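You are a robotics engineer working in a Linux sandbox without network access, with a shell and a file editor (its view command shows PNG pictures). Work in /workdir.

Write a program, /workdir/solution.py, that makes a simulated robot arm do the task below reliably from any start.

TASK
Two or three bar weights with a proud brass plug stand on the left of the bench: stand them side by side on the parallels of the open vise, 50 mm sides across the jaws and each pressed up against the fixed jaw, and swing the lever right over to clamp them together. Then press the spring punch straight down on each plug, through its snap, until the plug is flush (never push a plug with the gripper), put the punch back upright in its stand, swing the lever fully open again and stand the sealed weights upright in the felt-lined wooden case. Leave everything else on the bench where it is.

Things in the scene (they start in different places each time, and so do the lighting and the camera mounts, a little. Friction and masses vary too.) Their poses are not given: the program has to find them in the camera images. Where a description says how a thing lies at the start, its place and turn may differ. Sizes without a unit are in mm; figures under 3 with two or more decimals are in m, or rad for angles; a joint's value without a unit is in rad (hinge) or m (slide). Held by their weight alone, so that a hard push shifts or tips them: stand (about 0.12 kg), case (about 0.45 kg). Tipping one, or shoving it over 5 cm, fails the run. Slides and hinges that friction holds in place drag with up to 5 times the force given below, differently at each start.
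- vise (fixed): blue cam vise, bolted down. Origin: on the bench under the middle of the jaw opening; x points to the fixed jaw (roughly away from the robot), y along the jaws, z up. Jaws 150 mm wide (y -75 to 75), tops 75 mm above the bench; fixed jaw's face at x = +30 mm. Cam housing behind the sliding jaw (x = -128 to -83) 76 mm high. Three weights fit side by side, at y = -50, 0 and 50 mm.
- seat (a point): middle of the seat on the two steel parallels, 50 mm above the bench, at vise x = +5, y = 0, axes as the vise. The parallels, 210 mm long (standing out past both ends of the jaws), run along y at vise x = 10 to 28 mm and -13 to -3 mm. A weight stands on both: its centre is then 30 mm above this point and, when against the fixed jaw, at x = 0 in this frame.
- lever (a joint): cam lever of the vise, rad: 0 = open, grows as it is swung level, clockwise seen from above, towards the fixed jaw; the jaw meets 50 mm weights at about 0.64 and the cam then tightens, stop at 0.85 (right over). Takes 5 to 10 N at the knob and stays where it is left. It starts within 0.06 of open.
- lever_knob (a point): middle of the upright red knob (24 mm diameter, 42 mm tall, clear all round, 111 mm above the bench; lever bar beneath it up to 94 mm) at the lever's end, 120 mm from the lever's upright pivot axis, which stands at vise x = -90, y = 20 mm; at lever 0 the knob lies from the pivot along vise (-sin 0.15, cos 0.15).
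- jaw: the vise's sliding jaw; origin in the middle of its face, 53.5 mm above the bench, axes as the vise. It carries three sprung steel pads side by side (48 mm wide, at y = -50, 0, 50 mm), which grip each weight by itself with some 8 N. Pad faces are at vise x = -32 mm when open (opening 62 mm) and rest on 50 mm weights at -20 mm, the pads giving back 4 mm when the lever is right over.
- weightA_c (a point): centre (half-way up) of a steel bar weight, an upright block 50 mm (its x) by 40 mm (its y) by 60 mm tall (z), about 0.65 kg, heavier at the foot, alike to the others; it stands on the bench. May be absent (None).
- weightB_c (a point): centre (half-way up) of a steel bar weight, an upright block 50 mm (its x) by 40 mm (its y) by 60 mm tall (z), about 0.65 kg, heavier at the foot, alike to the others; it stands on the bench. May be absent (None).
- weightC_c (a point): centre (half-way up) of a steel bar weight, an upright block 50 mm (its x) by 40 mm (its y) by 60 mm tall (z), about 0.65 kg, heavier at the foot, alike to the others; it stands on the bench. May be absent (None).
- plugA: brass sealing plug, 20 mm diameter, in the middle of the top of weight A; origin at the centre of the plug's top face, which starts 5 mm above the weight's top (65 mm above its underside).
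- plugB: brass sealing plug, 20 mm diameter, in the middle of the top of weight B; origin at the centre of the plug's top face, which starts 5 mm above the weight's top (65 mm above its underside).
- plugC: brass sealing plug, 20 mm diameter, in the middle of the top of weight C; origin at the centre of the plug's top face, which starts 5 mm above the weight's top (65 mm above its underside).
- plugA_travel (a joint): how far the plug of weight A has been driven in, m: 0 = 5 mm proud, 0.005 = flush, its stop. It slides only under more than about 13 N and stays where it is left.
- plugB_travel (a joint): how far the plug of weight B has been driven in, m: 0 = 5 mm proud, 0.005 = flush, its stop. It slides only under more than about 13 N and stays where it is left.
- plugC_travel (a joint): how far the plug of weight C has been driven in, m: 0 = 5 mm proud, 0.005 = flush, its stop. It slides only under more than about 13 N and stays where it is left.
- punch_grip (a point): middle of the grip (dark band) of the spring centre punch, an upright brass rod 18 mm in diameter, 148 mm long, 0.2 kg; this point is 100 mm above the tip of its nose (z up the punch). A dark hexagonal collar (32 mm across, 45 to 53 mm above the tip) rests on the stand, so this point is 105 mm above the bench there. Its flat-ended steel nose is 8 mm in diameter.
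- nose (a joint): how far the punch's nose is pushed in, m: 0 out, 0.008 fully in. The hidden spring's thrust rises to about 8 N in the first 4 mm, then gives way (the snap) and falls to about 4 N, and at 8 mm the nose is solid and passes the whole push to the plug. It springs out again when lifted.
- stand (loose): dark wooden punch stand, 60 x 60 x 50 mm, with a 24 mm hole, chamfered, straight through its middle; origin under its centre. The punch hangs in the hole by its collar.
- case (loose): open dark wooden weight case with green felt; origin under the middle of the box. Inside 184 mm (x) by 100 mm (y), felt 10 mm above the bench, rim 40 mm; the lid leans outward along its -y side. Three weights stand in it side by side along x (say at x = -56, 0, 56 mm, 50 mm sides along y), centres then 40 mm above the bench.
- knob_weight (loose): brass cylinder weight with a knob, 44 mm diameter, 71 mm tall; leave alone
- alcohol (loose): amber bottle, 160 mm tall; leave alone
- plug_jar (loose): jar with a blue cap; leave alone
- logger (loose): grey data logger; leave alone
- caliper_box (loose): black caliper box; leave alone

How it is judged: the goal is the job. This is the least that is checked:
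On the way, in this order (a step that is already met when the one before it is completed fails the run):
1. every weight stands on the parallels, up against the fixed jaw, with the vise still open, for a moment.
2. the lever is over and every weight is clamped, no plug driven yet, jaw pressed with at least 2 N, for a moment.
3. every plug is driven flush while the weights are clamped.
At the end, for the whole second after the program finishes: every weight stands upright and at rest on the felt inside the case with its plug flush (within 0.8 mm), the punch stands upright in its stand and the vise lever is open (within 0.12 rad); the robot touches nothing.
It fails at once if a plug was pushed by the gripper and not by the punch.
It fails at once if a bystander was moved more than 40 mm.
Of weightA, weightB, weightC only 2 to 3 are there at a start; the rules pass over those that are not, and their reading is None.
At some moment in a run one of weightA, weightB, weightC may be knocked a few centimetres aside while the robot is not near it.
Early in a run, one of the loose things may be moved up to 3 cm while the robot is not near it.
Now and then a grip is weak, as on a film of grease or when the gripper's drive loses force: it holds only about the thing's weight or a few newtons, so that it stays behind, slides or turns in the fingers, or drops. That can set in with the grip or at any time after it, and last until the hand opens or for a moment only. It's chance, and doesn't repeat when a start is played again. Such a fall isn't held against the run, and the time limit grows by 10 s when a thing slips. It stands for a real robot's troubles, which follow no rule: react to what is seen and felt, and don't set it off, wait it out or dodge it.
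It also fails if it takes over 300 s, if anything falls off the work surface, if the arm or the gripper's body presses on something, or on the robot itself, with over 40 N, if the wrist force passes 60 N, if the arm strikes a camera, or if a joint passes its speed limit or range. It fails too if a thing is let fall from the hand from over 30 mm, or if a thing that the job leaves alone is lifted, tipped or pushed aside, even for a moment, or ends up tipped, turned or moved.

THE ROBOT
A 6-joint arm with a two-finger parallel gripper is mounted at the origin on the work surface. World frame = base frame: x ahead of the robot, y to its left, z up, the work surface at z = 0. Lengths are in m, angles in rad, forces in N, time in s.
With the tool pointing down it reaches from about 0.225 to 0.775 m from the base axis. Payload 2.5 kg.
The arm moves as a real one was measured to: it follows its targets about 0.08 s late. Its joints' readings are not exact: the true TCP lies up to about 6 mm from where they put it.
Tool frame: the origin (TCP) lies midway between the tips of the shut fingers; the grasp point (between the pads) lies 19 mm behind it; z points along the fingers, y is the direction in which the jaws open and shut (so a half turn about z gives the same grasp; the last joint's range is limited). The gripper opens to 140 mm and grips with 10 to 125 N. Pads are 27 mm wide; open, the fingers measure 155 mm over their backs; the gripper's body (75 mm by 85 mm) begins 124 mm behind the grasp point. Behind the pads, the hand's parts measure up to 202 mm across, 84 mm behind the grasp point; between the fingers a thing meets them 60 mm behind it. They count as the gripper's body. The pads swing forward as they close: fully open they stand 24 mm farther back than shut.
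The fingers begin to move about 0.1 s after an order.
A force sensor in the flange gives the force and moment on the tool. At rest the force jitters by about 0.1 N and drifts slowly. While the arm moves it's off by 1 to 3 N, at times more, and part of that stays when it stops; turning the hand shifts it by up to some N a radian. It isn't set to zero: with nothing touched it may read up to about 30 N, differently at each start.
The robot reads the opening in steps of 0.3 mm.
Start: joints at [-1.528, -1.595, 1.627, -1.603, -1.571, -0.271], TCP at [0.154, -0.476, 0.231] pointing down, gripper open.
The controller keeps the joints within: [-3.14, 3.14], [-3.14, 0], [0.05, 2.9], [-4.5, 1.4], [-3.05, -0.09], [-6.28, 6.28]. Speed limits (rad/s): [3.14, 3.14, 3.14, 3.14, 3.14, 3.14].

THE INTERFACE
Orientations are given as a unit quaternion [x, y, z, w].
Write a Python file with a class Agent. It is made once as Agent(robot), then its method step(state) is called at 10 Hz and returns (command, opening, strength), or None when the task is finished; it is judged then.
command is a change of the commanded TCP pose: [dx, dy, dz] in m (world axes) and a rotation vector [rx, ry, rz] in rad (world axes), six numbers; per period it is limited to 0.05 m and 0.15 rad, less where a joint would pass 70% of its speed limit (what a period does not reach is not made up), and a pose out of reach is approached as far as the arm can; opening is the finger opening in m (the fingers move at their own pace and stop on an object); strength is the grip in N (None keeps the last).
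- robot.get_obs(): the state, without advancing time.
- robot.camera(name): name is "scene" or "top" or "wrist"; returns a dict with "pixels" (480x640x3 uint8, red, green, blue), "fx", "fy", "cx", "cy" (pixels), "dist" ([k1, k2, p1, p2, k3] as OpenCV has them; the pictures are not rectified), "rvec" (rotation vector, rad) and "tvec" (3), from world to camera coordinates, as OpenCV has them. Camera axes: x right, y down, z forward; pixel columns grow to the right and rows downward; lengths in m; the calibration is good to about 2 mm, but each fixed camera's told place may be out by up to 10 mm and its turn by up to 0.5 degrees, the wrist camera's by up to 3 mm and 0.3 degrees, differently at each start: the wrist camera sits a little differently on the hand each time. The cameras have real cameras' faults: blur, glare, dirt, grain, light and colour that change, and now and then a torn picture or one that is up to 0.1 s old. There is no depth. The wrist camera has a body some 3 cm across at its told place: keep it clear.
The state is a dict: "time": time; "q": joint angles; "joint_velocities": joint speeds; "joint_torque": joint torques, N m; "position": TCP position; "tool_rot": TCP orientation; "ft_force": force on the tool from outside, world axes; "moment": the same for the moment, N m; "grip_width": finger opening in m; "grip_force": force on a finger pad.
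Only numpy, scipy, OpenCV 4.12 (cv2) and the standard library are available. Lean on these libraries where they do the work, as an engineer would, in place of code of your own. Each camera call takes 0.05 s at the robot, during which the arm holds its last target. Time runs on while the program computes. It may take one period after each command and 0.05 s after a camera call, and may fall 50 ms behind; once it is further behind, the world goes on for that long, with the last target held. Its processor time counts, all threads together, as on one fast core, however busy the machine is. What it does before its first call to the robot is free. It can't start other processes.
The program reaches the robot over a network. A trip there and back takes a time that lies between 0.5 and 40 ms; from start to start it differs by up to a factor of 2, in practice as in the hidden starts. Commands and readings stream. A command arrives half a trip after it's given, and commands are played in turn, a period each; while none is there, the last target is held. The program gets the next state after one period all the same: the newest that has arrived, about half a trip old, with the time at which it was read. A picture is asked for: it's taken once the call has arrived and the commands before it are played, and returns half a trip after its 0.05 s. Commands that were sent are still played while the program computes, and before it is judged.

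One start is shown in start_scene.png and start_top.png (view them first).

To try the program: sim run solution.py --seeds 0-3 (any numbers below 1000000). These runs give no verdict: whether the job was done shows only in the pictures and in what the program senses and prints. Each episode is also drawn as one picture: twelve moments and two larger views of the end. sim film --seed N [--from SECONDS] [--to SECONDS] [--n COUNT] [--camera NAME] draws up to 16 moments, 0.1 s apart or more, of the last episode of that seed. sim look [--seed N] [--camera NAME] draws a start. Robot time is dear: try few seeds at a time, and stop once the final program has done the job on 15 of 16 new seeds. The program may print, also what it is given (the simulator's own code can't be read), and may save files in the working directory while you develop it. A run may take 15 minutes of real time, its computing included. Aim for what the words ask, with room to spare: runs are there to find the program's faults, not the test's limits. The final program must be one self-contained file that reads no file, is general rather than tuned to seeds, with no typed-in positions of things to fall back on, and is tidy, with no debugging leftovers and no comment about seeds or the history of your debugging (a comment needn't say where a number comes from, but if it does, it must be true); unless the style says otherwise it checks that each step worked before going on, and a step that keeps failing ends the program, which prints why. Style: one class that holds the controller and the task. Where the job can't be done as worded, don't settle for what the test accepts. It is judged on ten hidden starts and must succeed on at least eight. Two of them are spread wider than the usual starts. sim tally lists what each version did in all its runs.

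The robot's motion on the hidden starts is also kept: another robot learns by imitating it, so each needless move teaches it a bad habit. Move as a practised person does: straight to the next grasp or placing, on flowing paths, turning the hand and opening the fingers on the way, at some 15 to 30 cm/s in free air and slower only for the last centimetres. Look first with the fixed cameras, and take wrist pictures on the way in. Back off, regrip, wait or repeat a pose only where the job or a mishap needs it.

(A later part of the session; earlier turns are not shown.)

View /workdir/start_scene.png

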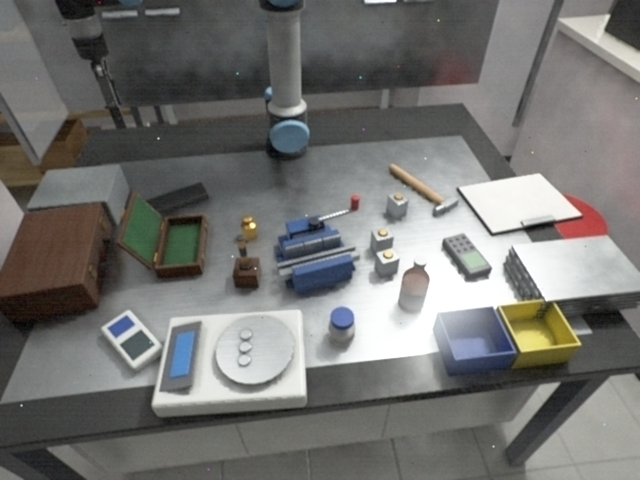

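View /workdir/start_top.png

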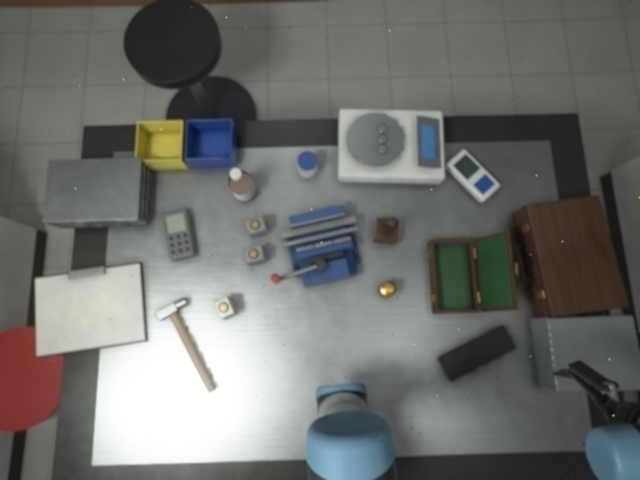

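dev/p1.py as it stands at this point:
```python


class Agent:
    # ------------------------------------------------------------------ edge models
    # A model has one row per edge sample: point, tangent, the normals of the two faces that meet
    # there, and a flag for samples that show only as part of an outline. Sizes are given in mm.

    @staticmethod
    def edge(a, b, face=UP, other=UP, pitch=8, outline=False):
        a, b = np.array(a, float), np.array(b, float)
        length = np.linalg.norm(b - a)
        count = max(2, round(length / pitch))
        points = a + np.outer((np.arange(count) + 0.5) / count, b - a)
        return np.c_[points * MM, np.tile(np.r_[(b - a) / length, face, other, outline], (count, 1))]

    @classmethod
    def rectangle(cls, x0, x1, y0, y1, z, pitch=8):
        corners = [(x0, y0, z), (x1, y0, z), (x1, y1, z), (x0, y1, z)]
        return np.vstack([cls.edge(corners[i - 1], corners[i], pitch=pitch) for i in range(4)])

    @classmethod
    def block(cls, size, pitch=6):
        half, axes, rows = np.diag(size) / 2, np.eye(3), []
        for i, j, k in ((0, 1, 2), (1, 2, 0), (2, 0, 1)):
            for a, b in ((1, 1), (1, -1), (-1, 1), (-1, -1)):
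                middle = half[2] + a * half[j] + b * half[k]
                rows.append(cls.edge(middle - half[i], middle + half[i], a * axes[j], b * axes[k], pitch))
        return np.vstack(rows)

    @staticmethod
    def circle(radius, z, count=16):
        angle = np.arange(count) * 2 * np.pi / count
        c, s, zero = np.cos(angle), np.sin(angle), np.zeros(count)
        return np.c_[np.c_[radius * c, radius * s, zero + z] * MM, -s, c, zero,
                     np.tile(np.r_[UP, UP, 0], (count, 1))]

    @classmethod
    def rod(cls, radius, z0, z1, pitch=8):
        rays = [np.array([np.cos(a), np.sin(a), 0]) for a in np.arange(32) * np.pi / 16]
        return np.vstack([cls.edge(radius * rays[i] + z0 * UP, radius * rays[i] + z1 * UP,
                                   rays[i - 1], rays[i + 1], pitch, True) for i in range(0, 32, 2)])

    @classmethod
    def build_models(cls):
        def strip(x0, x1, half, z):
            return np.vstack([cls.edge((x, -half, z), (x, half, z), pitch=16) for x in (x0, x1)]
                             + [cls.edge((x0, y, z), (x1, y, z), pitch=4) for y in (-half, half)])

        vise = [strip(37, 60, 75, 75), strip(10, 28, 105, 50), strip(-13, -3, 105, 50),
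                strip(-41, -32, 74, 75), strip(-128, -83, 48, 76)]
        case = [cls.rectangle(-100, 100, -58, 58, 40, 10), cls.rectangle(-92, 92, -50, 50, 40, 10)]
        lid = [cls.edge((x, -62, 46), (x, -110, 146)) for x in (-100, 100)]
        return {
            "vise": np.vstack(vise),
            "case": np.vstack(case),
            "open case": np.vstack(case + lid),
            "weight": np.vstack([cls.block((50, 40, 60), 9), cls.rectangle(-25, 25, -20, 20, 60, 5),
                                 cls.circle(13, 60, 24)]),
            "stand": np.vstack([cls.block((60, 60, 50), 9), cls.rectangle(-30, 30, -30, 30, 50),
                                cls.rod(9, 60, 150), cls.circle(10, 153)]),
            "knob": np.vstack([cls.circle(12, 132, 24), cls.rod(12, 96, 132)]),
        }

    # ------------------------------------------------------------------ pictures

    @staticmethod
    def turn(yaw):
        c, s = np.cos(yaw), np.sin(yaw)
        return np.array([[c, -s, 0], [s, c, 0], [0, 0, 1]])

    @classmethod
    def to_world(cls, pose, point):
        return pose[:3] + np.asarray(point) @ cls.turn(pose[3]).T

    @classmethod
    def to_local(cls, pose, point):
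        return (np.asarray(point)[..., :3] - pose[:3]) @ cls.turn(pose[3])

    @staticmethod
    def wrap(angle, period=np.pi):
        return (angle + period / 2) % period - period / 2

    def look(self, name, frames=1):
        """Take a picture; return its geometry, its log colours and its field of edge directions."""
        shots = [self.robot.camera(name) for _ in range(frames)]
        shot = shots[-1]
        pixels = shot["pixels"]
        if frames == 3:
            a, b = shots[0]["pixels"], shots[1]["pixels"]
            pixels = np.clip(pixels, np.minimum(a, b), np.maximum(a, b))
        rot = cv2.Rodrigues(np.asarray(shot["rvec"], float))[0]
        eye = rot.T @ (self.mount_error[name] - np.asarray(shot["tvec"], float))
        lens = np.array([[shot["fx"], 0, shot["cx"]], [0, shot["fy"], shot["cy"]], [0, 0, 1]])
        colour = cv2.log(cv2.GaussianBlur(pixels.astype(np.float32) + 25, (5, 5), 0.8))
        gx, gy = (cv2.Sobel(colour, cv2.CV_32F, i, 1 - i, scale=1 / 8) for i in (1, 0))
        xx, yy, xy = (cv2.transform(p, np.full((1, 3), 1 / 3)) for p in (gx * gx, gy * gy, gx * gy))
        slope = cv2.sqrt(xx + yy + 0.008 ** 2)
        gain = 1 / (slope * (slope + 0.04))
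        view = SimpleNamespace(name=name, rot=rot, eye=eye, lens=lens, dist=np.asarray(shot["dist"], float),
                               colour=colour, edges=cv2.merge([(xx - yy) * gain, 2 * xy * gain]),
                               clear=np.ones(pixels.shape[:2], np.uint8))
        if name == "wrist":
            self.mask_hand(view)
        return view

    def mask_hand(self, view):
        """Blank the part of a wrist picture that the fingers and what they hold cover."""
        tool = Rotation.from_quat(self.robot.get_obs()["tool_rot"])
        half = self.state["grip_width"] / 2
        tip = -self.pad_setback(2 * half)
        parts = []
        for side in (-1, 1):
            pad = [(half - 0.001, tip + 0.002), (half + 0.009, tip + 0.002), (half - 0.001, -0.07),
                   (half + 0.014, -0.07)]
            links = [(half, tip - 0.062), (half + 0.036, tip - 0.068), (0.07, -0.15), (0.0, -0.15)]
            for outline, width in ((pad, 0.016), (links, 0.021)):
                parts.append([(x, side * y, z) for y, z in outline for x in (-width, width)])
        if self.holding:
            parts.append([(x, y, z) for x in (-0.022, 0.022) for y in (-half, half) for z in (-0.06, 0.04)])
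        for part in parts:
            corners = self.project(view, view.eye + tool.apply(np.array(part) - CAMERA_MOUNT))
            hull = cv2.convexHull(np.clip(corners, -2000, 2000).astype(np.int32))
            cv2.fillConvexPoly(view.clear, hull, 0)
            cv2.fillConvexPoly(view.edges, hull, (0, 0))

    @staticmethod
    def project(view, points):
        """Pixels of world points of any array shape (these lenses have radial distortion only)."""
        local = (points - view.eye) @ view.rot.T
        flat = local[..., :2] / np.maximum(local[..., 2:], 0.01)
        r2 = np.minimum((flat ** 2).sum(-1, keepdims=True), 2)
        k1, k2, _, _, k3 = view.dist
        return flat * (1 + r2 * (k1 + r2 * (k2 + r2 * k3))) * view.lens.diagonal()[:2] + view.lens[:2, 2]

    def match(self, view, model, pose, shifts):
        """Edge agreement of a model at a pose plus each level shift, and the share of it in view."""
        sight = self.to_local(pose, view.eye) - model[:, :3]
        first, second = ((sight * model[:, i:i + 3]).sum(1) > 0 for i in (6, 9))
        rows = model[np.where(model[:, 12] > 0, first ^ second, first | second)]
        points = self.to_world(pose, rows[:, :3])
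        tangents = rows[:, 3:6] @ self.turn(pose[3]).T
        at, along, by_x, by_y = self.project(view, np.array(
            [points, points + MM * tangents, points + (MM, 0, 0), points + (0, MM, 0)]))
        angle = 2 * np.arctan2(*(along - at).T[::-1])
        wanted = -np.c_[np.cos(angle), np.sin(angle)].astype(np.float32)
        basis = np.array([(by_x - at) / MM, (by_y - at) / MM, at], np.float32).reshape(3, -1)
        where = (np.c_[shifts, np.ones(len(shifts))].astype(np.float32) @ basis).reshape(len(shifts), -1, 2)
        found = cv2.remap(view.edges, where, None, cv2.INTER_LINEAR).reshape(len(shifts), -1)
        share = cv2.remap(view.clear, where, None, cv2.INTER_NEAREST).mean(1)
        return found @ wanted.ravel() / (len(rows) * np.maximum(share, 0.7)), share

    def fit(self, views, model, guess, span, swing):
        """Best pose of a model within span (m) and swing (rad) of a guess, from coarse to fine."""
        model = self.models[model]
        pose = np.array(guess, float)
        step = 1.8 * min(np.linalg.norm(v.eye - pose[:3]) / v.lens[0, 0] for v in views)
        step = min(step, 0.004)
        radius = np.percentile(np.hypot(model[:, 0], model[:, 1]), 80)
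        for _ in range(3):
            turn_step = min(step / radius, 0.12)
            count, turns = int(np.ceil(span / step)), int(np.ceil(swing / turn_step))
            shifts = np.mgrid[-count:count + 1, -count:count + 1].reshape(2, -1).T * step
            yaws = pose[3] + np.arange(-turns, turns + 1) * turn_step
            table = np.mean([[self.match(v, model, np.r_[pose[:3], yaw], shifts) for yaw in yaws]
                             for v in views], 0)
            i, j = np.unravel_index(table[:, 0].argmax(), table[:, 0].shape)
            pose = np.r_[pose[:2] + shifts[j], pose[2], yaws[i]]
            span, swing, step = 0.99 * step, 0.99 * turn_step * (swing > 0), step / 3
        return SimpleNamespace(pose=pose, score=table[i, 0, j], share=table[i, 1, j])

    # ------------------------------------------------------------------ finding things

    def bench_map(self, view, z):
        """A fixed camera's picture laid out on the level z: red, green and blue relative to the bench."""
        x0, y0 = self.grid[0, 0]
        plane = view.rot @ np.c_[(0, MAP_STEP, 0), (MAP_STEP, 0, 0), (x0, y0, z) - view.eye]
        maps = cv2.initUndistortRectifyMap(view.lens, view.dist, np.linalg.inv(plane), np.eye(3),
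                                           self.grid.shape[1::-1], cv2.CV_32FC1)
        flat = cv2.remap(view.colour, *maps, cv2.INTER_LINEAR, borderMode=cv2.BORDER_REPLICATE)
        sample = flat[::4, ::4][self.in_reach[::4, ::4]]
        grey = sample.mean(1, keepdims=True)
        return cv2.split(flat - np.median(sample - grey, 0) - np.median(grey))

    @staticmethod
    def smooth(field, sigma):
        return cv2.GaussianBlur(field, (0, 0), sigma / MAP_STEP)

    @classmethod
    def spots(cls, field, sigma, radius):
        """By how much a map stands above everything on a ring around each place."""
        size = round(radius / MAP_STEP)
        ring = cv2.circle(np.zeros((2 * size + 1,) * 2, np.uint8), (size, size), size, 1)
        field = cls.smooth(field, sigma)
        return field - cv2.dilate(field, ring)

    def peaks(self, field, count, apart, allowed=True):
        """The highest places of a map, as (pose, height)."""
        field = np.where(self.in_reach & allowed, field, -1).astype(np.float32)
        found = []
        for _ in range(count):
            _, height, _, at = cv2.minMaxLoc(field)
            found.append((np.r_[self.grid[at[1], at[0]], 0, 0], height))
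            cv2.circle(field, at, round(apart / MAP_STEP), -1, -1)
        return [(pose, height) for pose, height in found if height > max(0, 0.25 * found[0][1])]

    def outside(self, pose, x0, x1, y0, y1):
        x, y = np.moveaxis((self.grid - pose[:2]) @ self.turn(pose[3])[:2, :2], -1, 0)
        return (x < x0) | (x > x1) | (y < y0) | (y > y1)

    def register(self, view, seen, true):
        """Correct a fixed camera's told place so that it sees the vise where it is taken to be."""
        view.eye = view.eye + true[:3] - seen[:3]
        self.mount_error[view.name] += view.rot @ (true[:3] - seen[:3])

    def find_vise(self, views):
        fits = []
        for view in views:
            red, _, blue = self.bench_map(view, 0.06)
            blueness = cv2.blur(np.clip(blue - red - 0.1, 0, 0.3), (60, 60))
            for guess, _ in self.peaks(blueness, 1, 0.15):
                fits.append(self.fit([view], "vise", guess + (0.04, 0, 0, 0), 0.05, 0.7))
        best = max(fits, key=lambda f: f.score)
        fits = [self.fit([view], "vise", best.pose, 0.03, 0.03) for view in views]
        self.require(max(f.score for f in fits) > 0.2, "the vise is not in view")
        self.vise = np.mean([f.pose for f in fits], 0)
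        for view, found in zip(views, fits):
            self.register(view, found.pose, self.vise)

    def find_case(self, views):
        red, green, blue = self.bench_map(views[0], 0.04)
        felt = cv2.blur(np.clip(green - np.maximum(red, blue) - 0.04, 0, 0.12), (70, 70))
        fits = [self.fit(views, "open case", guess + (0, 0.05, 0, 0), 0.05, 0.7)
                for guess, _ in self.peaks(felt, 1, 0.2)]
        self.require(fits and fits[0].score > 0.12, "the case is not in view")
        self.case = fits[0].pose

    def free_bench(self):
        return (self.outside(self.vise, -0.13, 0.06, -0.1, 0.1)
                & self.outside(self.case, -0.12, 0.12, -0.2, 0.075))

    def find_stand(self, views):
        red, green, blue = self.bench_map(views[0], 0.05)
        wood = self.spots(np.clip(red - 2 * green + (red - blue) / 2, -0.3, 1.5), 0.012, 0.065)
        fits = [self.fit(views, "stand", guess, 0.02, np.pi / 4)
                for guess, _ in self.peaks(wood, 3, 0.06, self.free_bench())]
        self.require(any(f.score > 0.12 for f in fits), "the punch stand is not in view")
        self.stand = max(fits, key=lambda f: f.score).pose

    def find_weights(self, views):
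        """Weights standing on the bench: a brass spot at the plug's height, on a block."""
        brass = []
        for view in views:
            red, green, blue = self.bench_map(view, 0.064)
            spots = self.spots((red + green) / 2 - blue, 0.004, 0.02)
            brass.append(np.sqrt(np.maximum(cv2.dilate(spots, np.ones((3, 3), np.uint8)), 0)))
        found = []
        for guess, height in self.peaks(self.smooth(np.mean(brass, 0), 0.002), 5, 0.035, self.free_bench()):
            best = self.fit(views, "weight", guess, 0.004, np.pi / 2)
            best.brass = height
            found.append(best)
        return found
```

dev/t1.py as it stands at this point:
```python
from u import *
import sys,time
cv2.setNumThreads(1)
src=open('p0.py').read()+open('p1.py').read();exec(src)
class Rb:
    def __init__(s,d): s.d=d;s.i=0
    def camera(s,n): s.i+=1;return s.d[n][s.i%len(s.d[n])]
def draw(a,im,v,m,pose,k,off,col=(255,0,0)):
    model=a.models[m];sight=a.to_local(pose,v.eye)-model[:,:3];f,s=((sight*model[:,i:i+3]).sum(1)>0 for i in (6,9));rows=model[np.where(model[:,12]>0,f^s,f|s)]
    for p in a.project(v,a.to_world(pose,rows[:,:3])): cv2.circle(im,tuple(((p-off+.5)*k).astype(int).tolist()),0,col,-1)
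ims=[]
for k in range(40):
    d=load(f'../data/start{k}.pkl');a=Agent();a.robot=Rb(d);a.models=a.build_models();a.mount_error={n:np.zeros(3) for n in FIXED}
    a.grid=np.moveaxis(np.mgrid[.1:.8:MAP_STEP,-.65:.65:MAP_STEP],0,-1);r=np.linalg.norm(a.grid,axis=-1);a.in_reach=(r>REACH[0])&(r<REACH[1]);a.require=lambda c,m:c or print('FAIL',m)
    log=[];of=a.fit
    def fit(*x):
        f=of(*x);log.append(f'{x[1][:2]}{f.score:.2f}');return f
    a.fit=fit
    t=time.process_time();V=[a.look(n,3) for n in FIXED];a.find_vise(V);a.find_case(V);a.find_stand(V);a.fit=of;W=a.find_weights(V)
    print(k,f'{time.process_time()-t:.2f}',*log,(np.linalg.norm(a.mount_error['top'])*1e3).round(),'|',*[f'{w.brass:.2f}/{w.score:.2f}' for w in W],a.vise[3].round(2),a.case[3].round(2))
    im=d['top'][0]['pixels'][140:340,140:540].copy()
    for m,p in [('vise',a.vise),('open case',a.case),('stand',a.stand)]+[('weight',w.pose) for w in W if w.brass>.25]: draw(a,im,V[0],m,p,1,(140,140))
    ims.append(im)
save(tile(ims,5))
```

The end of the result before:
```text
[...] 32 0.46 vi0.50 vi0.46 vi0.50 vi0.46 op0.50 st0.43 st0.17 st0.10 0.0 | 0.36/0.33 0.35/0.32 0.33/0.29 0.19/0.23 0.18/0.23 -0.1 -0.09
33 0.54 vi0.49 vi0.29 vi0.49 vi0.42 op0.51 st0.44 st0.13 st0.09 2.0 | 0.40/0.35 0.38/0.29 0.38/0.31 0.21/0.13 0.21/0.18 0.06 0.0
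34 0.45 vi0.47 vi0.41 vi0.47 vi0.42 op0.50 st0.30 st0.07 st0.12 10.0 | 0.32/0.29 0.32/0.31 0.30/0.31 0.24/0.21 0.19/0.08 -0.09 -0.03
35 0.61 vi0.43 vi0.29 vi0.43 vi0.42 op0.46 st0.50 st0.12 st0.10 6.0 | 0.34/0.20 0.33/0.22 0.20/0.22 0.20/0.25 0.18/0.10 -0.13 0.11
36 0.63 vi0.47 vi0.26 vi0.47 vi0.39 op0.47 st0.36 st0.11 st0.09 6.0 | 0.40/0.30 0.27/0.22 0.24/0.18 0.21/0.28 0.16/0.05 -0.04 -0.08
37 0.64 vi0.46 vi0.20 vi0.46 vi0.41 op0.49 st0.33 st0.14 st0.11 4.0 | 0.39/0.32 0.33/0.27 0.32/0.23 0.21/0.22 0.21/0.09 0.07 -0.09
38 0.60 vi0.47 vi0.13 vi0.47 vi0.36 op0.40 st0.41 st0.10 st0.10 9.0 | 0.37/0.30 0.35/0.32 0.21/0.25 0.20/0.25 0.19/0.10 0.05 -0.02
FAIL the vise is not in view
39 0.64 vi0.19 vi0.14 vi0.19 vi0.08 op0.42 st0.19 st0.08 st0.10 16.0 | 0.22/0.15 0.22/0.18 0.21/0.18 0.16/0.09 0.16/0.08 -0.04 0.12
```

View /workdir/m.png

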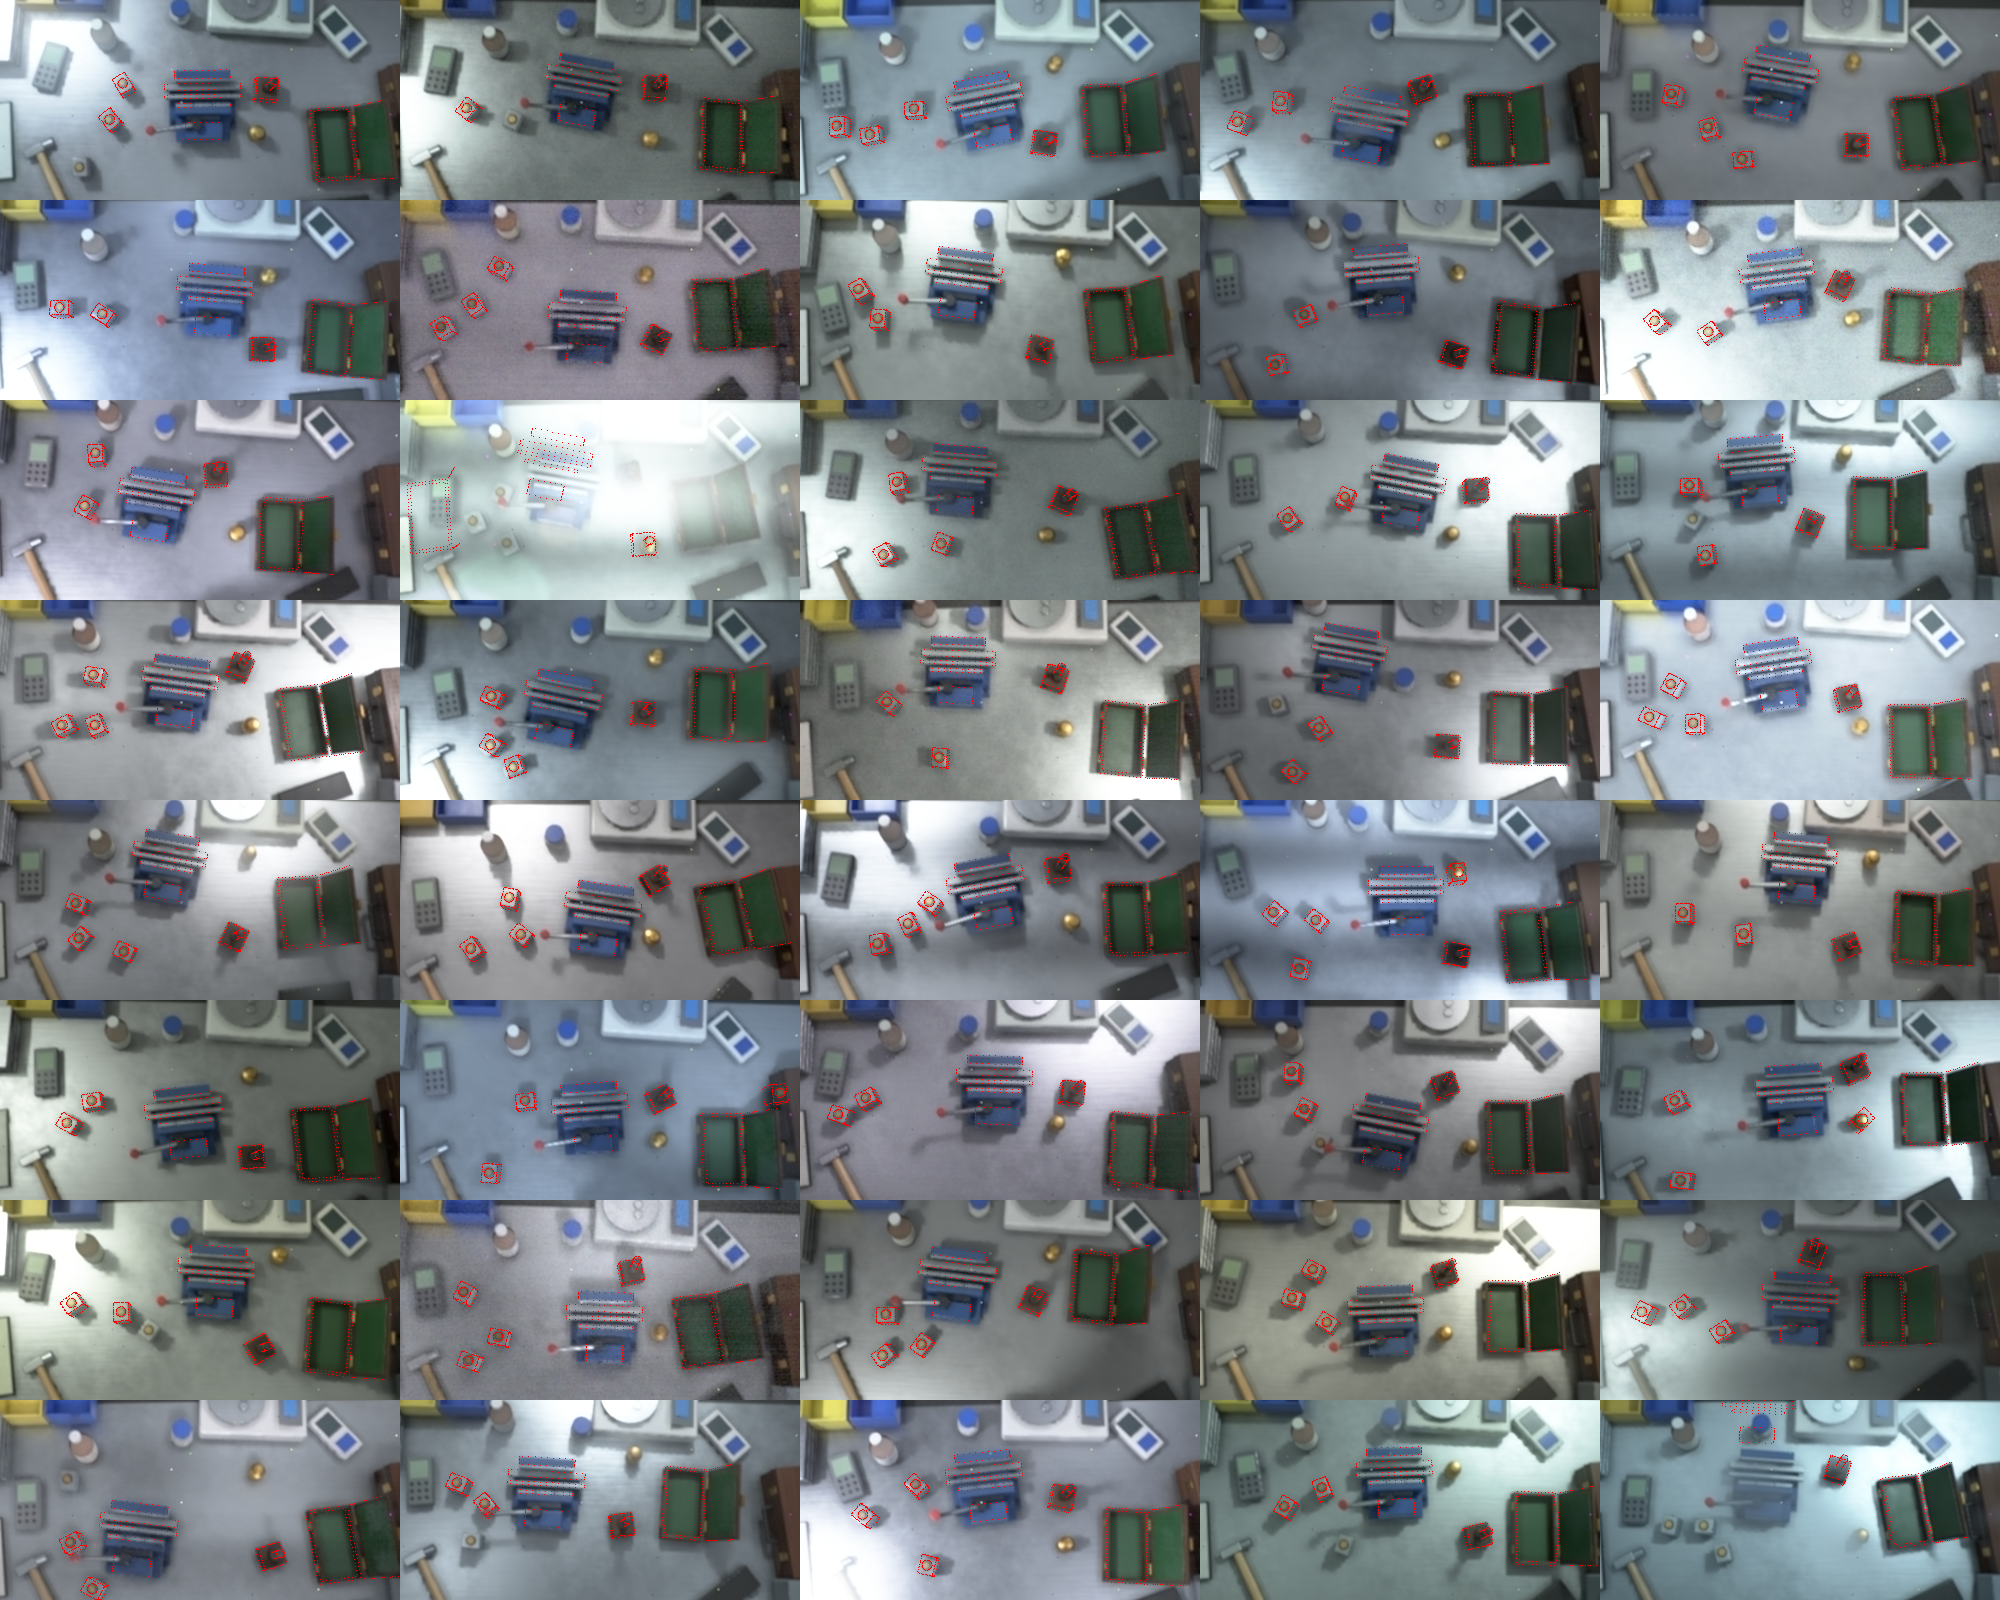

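```bash
cd /workdir/dev; python3 - <<'E'
s=open('p1.py').read()
s=s.replace("        return [(pose, height) for pose, height in found if height > max(0, 0.25 * found[0][1])]","        return found")
i=s.index('    def find_vise')
s=s[:i]+'''    def search(self, views, model, cue, offset):
        """Fit a large thing in each camera where a colour cue is strongest, until one fit is convincing."""
        seeds = [self.peaks(cue(*self.bench_map(view, 0.04)), 8, 0.08) for view in views]
        fits = []
        for row in zip(*seeds):
            for view, (guess, _) in zip(views, row):
                fits.append(self.fit([view], model, guess + offset, 0.056, 0.7))
                if fits[-1].score > 0.42:
                    return fits[-1].pose
        best = max(fits, key=lambda f: f.score)
        self.require(best.score > 0.25, f"the {model} is not in view")
        return best.pose

    def find_vise(self, views):
        def paint(red, green, blue):
            return cv2.blur(np.clip(blue - red - 0.04, 0, 0.15), (60, 60))

        guess = self.search(views, "vise", paint, (0.03, 0, 0, 0))
        fits = [self.fit([view], "vise", guess, 0.03, 0.06) for view in views]
        best = max(f.score for f in fits)
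        trusted = [(view, f.pose) for view, f in zip(views, fits) if f.score > 0.5 * best]
        self.vise = np.mean([pose for _, pose in trusted], 0)
        for view, pose in trusted:
            self.register(view, pose, self.vise)

    def find_case(self, views):
        def felt(red, green, blue):
            return cv2.blur(np.clip(green - np.maximum(red, blue) - 0.03, 0, 0.12), (70, 70))

        guess = self.search(views, "open case", felt, (0, 0.05, 0, 0))
        self.case = self.fit(views, "open case", guess, 0.02, 0.06).pose

    def free_bench(self):
        return (self.outside(self.vise, -0.13, 0.06, -0.1, 0.1)
                & self.outside(self.case, -0.12, 0.12, -0.2, 0.075))

    def find_stand(self, views):
        fits = []
        for view in views:
            red, green, blue = self.bench_map(view, 0.04)
            wood = self.spots(red - 2 * green + (red - blue) / 2, 0.012, 0.065)
            for guess, _ in self.peaks(wood, 5, 0.05, self.free_bench()):
                if all(f.score < 0.3 for f in fits):
                    fits.append(self.fit(views, "stand", guess, 0.028, np.pi / 4))
        best = max(fits, key=lambda f: f.score)
        self.require(best.score > 0.17, "the punch stand is not in view")
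        self.stand = best.pose

    def find_weights(self, views, allowed):
        """Likely upright weights on the bench, best first: a brass spot in a dark ring, on a block."""
        cues = []
        for view in views:
            red, green, blue = self.bench_map(view, 0.064)
            for field in (np.minimum(red, green + 0.1) - blue, -blue):
                spots = cv2.dilate(self.spots(field, 0.003, 0.0175), np.ones((3, 3), np.uint8))
                cues.append(np.sqrt(np.clip(spots, 0, 0.3)))
        found = []
        for guess, height in self.peaks(self.smooth(np.mean(cues, 0), 0.002), 5, 0.035, allowed):
            best = self.fit(views, "weight", guess, 0.004, np.pi / 2)
            best.brass = height
            found.append(best)
        return found
'''
open('p1.py','w').write(s)
t=open('t1.py').read().replace("a.find_weights(V)","a.find_weights(V,a.free_bench()&(a.grid[...,1]>a.vise[1]))").replace("w.brass>.25","w.brass>.2")
t=t.replace("a.vise[3].round(2),a.case[3].round(2))","[(a.to_local(w.pose,a.to_world(a.vise,(-.104,.139,0)))[:2]*1e3).round().astype(int).tolist() for w in W if w.brass>.2 and np.linalg.norm(a.to_local(w.pose,a.to_world(a.vise,(-.104,.139,0))))<.1])")
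open('t1.py','w').write(t)
E
OPENBLAS_NUM_THREADS=1 python3 t1.py
```

View /workdir/m.png

```text
0 0.51 vi0.48 vi0.48 vi0.36 op0.48 op0.47 st0.34 4.0 | 0.37/0.30 0.31/0.28 0.18/0.29 0.15/0.10 0.12/0.08 []
1 0.51 vi0.52 vi0.52 vi0.45 op0.49 op0.45 st0.39 5.0 | 0.31/0.24 0.17/0.25 0.11/0.10 0.10/0.20 0.10/0.10 []
2 0.44 vi0.51 vi0.51 vi0.45 op0.55 op0.48 st0.43 13.0 | 0.35/0.40 0.31/0.36 0.31/0.36 0.09/0.11 0.08/0.17 []
3 1.72 vi0.40 vi0.37 vi0.22 vi0.36 vi0.40 vi0.29 vi0.20 vi0.21 vi0.40 vi0.31 vi0.17 vi0.22 vi0.15 vi0.29 vi0.18 vi0.28 vi0.40 vi0.36 op0.58 op0.51 st0.39 10.0 | 0.29/0.32 0.24/0.27 0.18/0.17 0.12/0.08 0.11/0.07 []
4 0.50 vi0.47 vi0.47 vi0.47 op0.54 op0.48 st0.46 1.0 | 0.36/0.21 0.31/0.26 0.23/0.19 0.18/0.08 0.13/0.09 [[64, -61]]
5 0.53 vi0.48 vi0.48 vi0.38 op0.48 op0.44 st0.42 4.0 | 0.34/0.30 0.29/0.31 0.16/0.16 0.12/0.16 0.09/0.08 []
6 0.52 vi0.48 vi0.48 vi0.44 op0.58 op0.50 st0.42 5.0 | 0.41/0.25 0.41/0.30 0.39/0.28 0.17/0.09 0.09/0.14 []
7 0.47 vi0.52 vi0.52 vi0.44 op0.53 op0.42 st0.34 4.0 | 0.30/0.32 0.28/0.30 0.15/0.10 0.11/0.10 0.10/0.14 [[46, -75]]
8 0.50 vi0.53 vi0.53 vi0.45 op0.56 op0.53 st0.51 8.0 | 0.39/0.29 0.33/0.35 0.16/0.11 0.09/0.08 0.08/0.07 [[75, -14]]
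9 0.53 vi0.52 vi0.52 vi0.48 op0.55 op0.46 st0.37 6.0 | 0.39/0.35 0.36/0.33 0.11/0.07 0.11/0.13 0.10/0.09 [[76, -3]]
10 0.54 vi0.50 vi0.50 vi0.46 op0.57 op0.49 st0.45 6.0 | 0.27/0.27 0.21/0.24 0.10/0.14 0.09/0.10 0.08/0.13 [[-22, -57]]
11 0.85 vi0.27 vi0.50 vi0.27 vi0.50 op0.15 op0.53 op0.33 st0.09 st0.10 st0.11 st0.12 st0.06 st0.10 st0.08 st0.35 5.0 | 0.35/0.25 0.33/0.25 0.24/0.26 0.14/0.07 0.08/0.10 [[-24, -32]]
12 0.46 vi0.49 vi0.49 vi0.46 op0.52 op0.48 st0.41 5.0 | 0.30/0.24 0.28/0.29 0.28/0.23 0.10/0.14 0.09/0.11 [[-57, -14]]
13 0.41 vi0.52 vi0.52 vi0.46 op0.52 op0.46 st0.44 3.0 | 0.34/0.29 0.27/0.25 0.11/0.06 0.10/0.07 0.08/0.02 [[-21, -24]]
14 0.44 vi0.48 vi0.48 vi0.38 op0.54 op0.45 st0.39 3.0 | 0.33/0.24 0.24/0.30 0.21/0.26 0.11/0.03 0.10/0.18 [[61, -10], [54, -44]]
15 0.50 vi0.54 vi0.54 vi0.46 op0.56 op0.52 st0.35 7.0 | 0.28/0.32 0.24/0.25 0.21/0.29 0.14/0.12 0.10/0.05 [[8, -84]]
16 0.48 vi0.50 vi0.50 vi0.40 op0.50 op0.50 st0.42 11.0 | 0.25/0.31 0.24/0.26 0.19/0.19 0.13/0.14 0.09/0.12 [[-63, 55]]
17 0.51 vi0.53 vi0.53 vi0.41 op0.57 op0.47 st0.35 12.0 | 0.24/0.30 0.19/0.23 0.10/0.12 0.10/0.12 0.09/0.03 [[-23, -50]]
18 0.55 vi0.53 vi0.53 vi0.44 op0.57 op0.52 st0.40 7.0 | 0.24/0.27 0.24/0.23 0.21/0.24 0.13/0.12 0.11/0.06 [[56, -64]]
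19 0.54 vi0.52 vi0.52 vi0.45 op0.54 op0.41 st0.46 7.0 | 0.34/0.27 0.32/0.25 0.31/0.25 0.15/0.10 0.10/0.06 []
20 0.53 vi0.46 vi0.46 vi0.42 op0.46 op0.41 st0.36 6.0 | 0.33/0.35 0.33/0.28 0.31/0.29 0.14/0.12 0.14/0.06 []
21 0.51 vi0.50 vi0.50 vi0.29 op0.55 op0.38 st0.34 7.0 | 0.27/0.24 0.23/0.22 0.21/0.29 0.16/0.12 0.14/0.05 [[-57, -37]]
22 0.46 vi0.50 vi0.50 vi0.47 op0.56 op0.48 st0.45 5.0 | 0.32/0.29 0.31/0.32 0.30/0.27 0.13/0.10 0.11/0.07 [[-49, -77], [-70, 38]]
23 0.50 vi0.53 vi0.53 vi0.47 op0.53 op0.49 st0.48 4.0 | 0.35/0.29 0.34/0.39 0.34/0.26 0.15/0.10 0.14/0.10 []
24 0.50 vi0.46 vi0.46 vi0.45 op0.54 op0.48 st0.37 5.0 | 0.32/0.31 0.30/0.27 0.16/0.12 0.13/0.11 0.11/0.09 []
25 0.49 vi0.54 vi0.54 vi0.42 op0.51 op0.48 st0.51 11.0 | 0.38/0.32 0.38/0.37 0.16/0.11 0.09/0.20 0.08/0.09 []
26 0.51 vi0.45 vi0.45 vi0.48 op0.50 op0.45 st0.42 11.0 | 0.34/0.35 0.31/0.35 0.13/0.11 0.08/0.12 0.08/0.11 []
27 0.37 vi0.49 vi0.49 vi0.39 op0.45 op0.39 st0.38 6.0 | 0.21/0.24 0.21/0.28 0.14/0.11 0.10/0.05 0.09/0.05 []
28 0.48 vi0.48 vi0.48 vi0.45 op0.51 op0.47 st0.42 3.0 | 0.40/0.30 0.39/0.36 0.26/0.30 0.14/0.07 0.10/0.03 [[-3, -33]]
29 0.51 vi0.55 vi0.55 vi0.45 op0.59 op0.54 st0.45 9.0 | 0.29/0.32 0.29/0.30 0.13/0.11 0.09/0.04 0.08/0.07 []
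30 0.51 vi0.48 vi0.48 vi0.31 op0.53 op0.38 st0.39 9.0 | 0.29/0.25 0.27/0.25 0.26/0.24 0.15/0.10 0.12/0.08 [[78, 14]]
31 0.51 vi0.47 vi0.47 vi0.47 op0.51 op0.49 st0.42 9.0 | 0.38/0.29 0.37/0.30 0.33/0.24 0.14/0.08 0.08/0.11 []
32 0.51 vi0.50 vi0.50 vi0.46 op0.57 op0.50 st0.43 0.0 | 0.32/0.32 0.31/0.34 0.21/0.29 0.18/0.15 0.11/0.20 [[38, 28]]
33 0.36 vi0.49 vi0.49 vi0.42 op0.56 op0.51 st0.44 2.0 | 0.31/0.35 0.30/0.30 0.29/0.31 0.15/0.13 0.11/0.08 [[-59, 47]]
34 0.61 vi0.47 vi0.47 vi0.41 op0.51 op0.50 st0.30 st0.07 st0.12 st0.03 st0.11 st0.07 st0.07 st0.10 st0.14 st0.30 10.0 | 0.33/0.31 0.30/0.32 0.28/0.29 0.12/0.17 0.11/0.03 [[58, -37]]
35 0.45 vi0.43 vi0.43 vi0.42 op0.53 op0.46 st0.50 5.0 | 0.33/0.19 0.30/0.23 0.17/0.25 0.14/0.11 0.09/0.10 [[-56, 3], [62, -53]]
36 0.52 vi0.47 vi0.47 vi0.39 op0.55 op0.47 st0.36 7.0 | 0.31/0.29 0.29/0.27 0.23/0.22 0.13/0.10 0.12/0.14 [[-43, -72], [-37, 6]]
37 0.39 vi0.46 vi0.46 vi0.41 op0.52 op0.49 st0.33 4.0 | 0.37/0.33 0.29/0.27 0.27/0.24 0.17/0.18 0.11/0.15 []
38 0.47 vi0.47 vi0.47 vi0.36 op0.48 op0.37 st0.41 9.0 | 0.30/0.32 0.30/0.30 0.26/0.25 0.14/0.10 0.11/0.15 [[-79, -36], [88, 34]]
39 0.59 vi0.19 vi0.44 vi0.45 vi0.44 op0.60 op0.54 st0.45 7.0 | 0.28/0.33 0.25/0.29 0.17/0.25 0.12/0.10 0.10/0.04 []
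```

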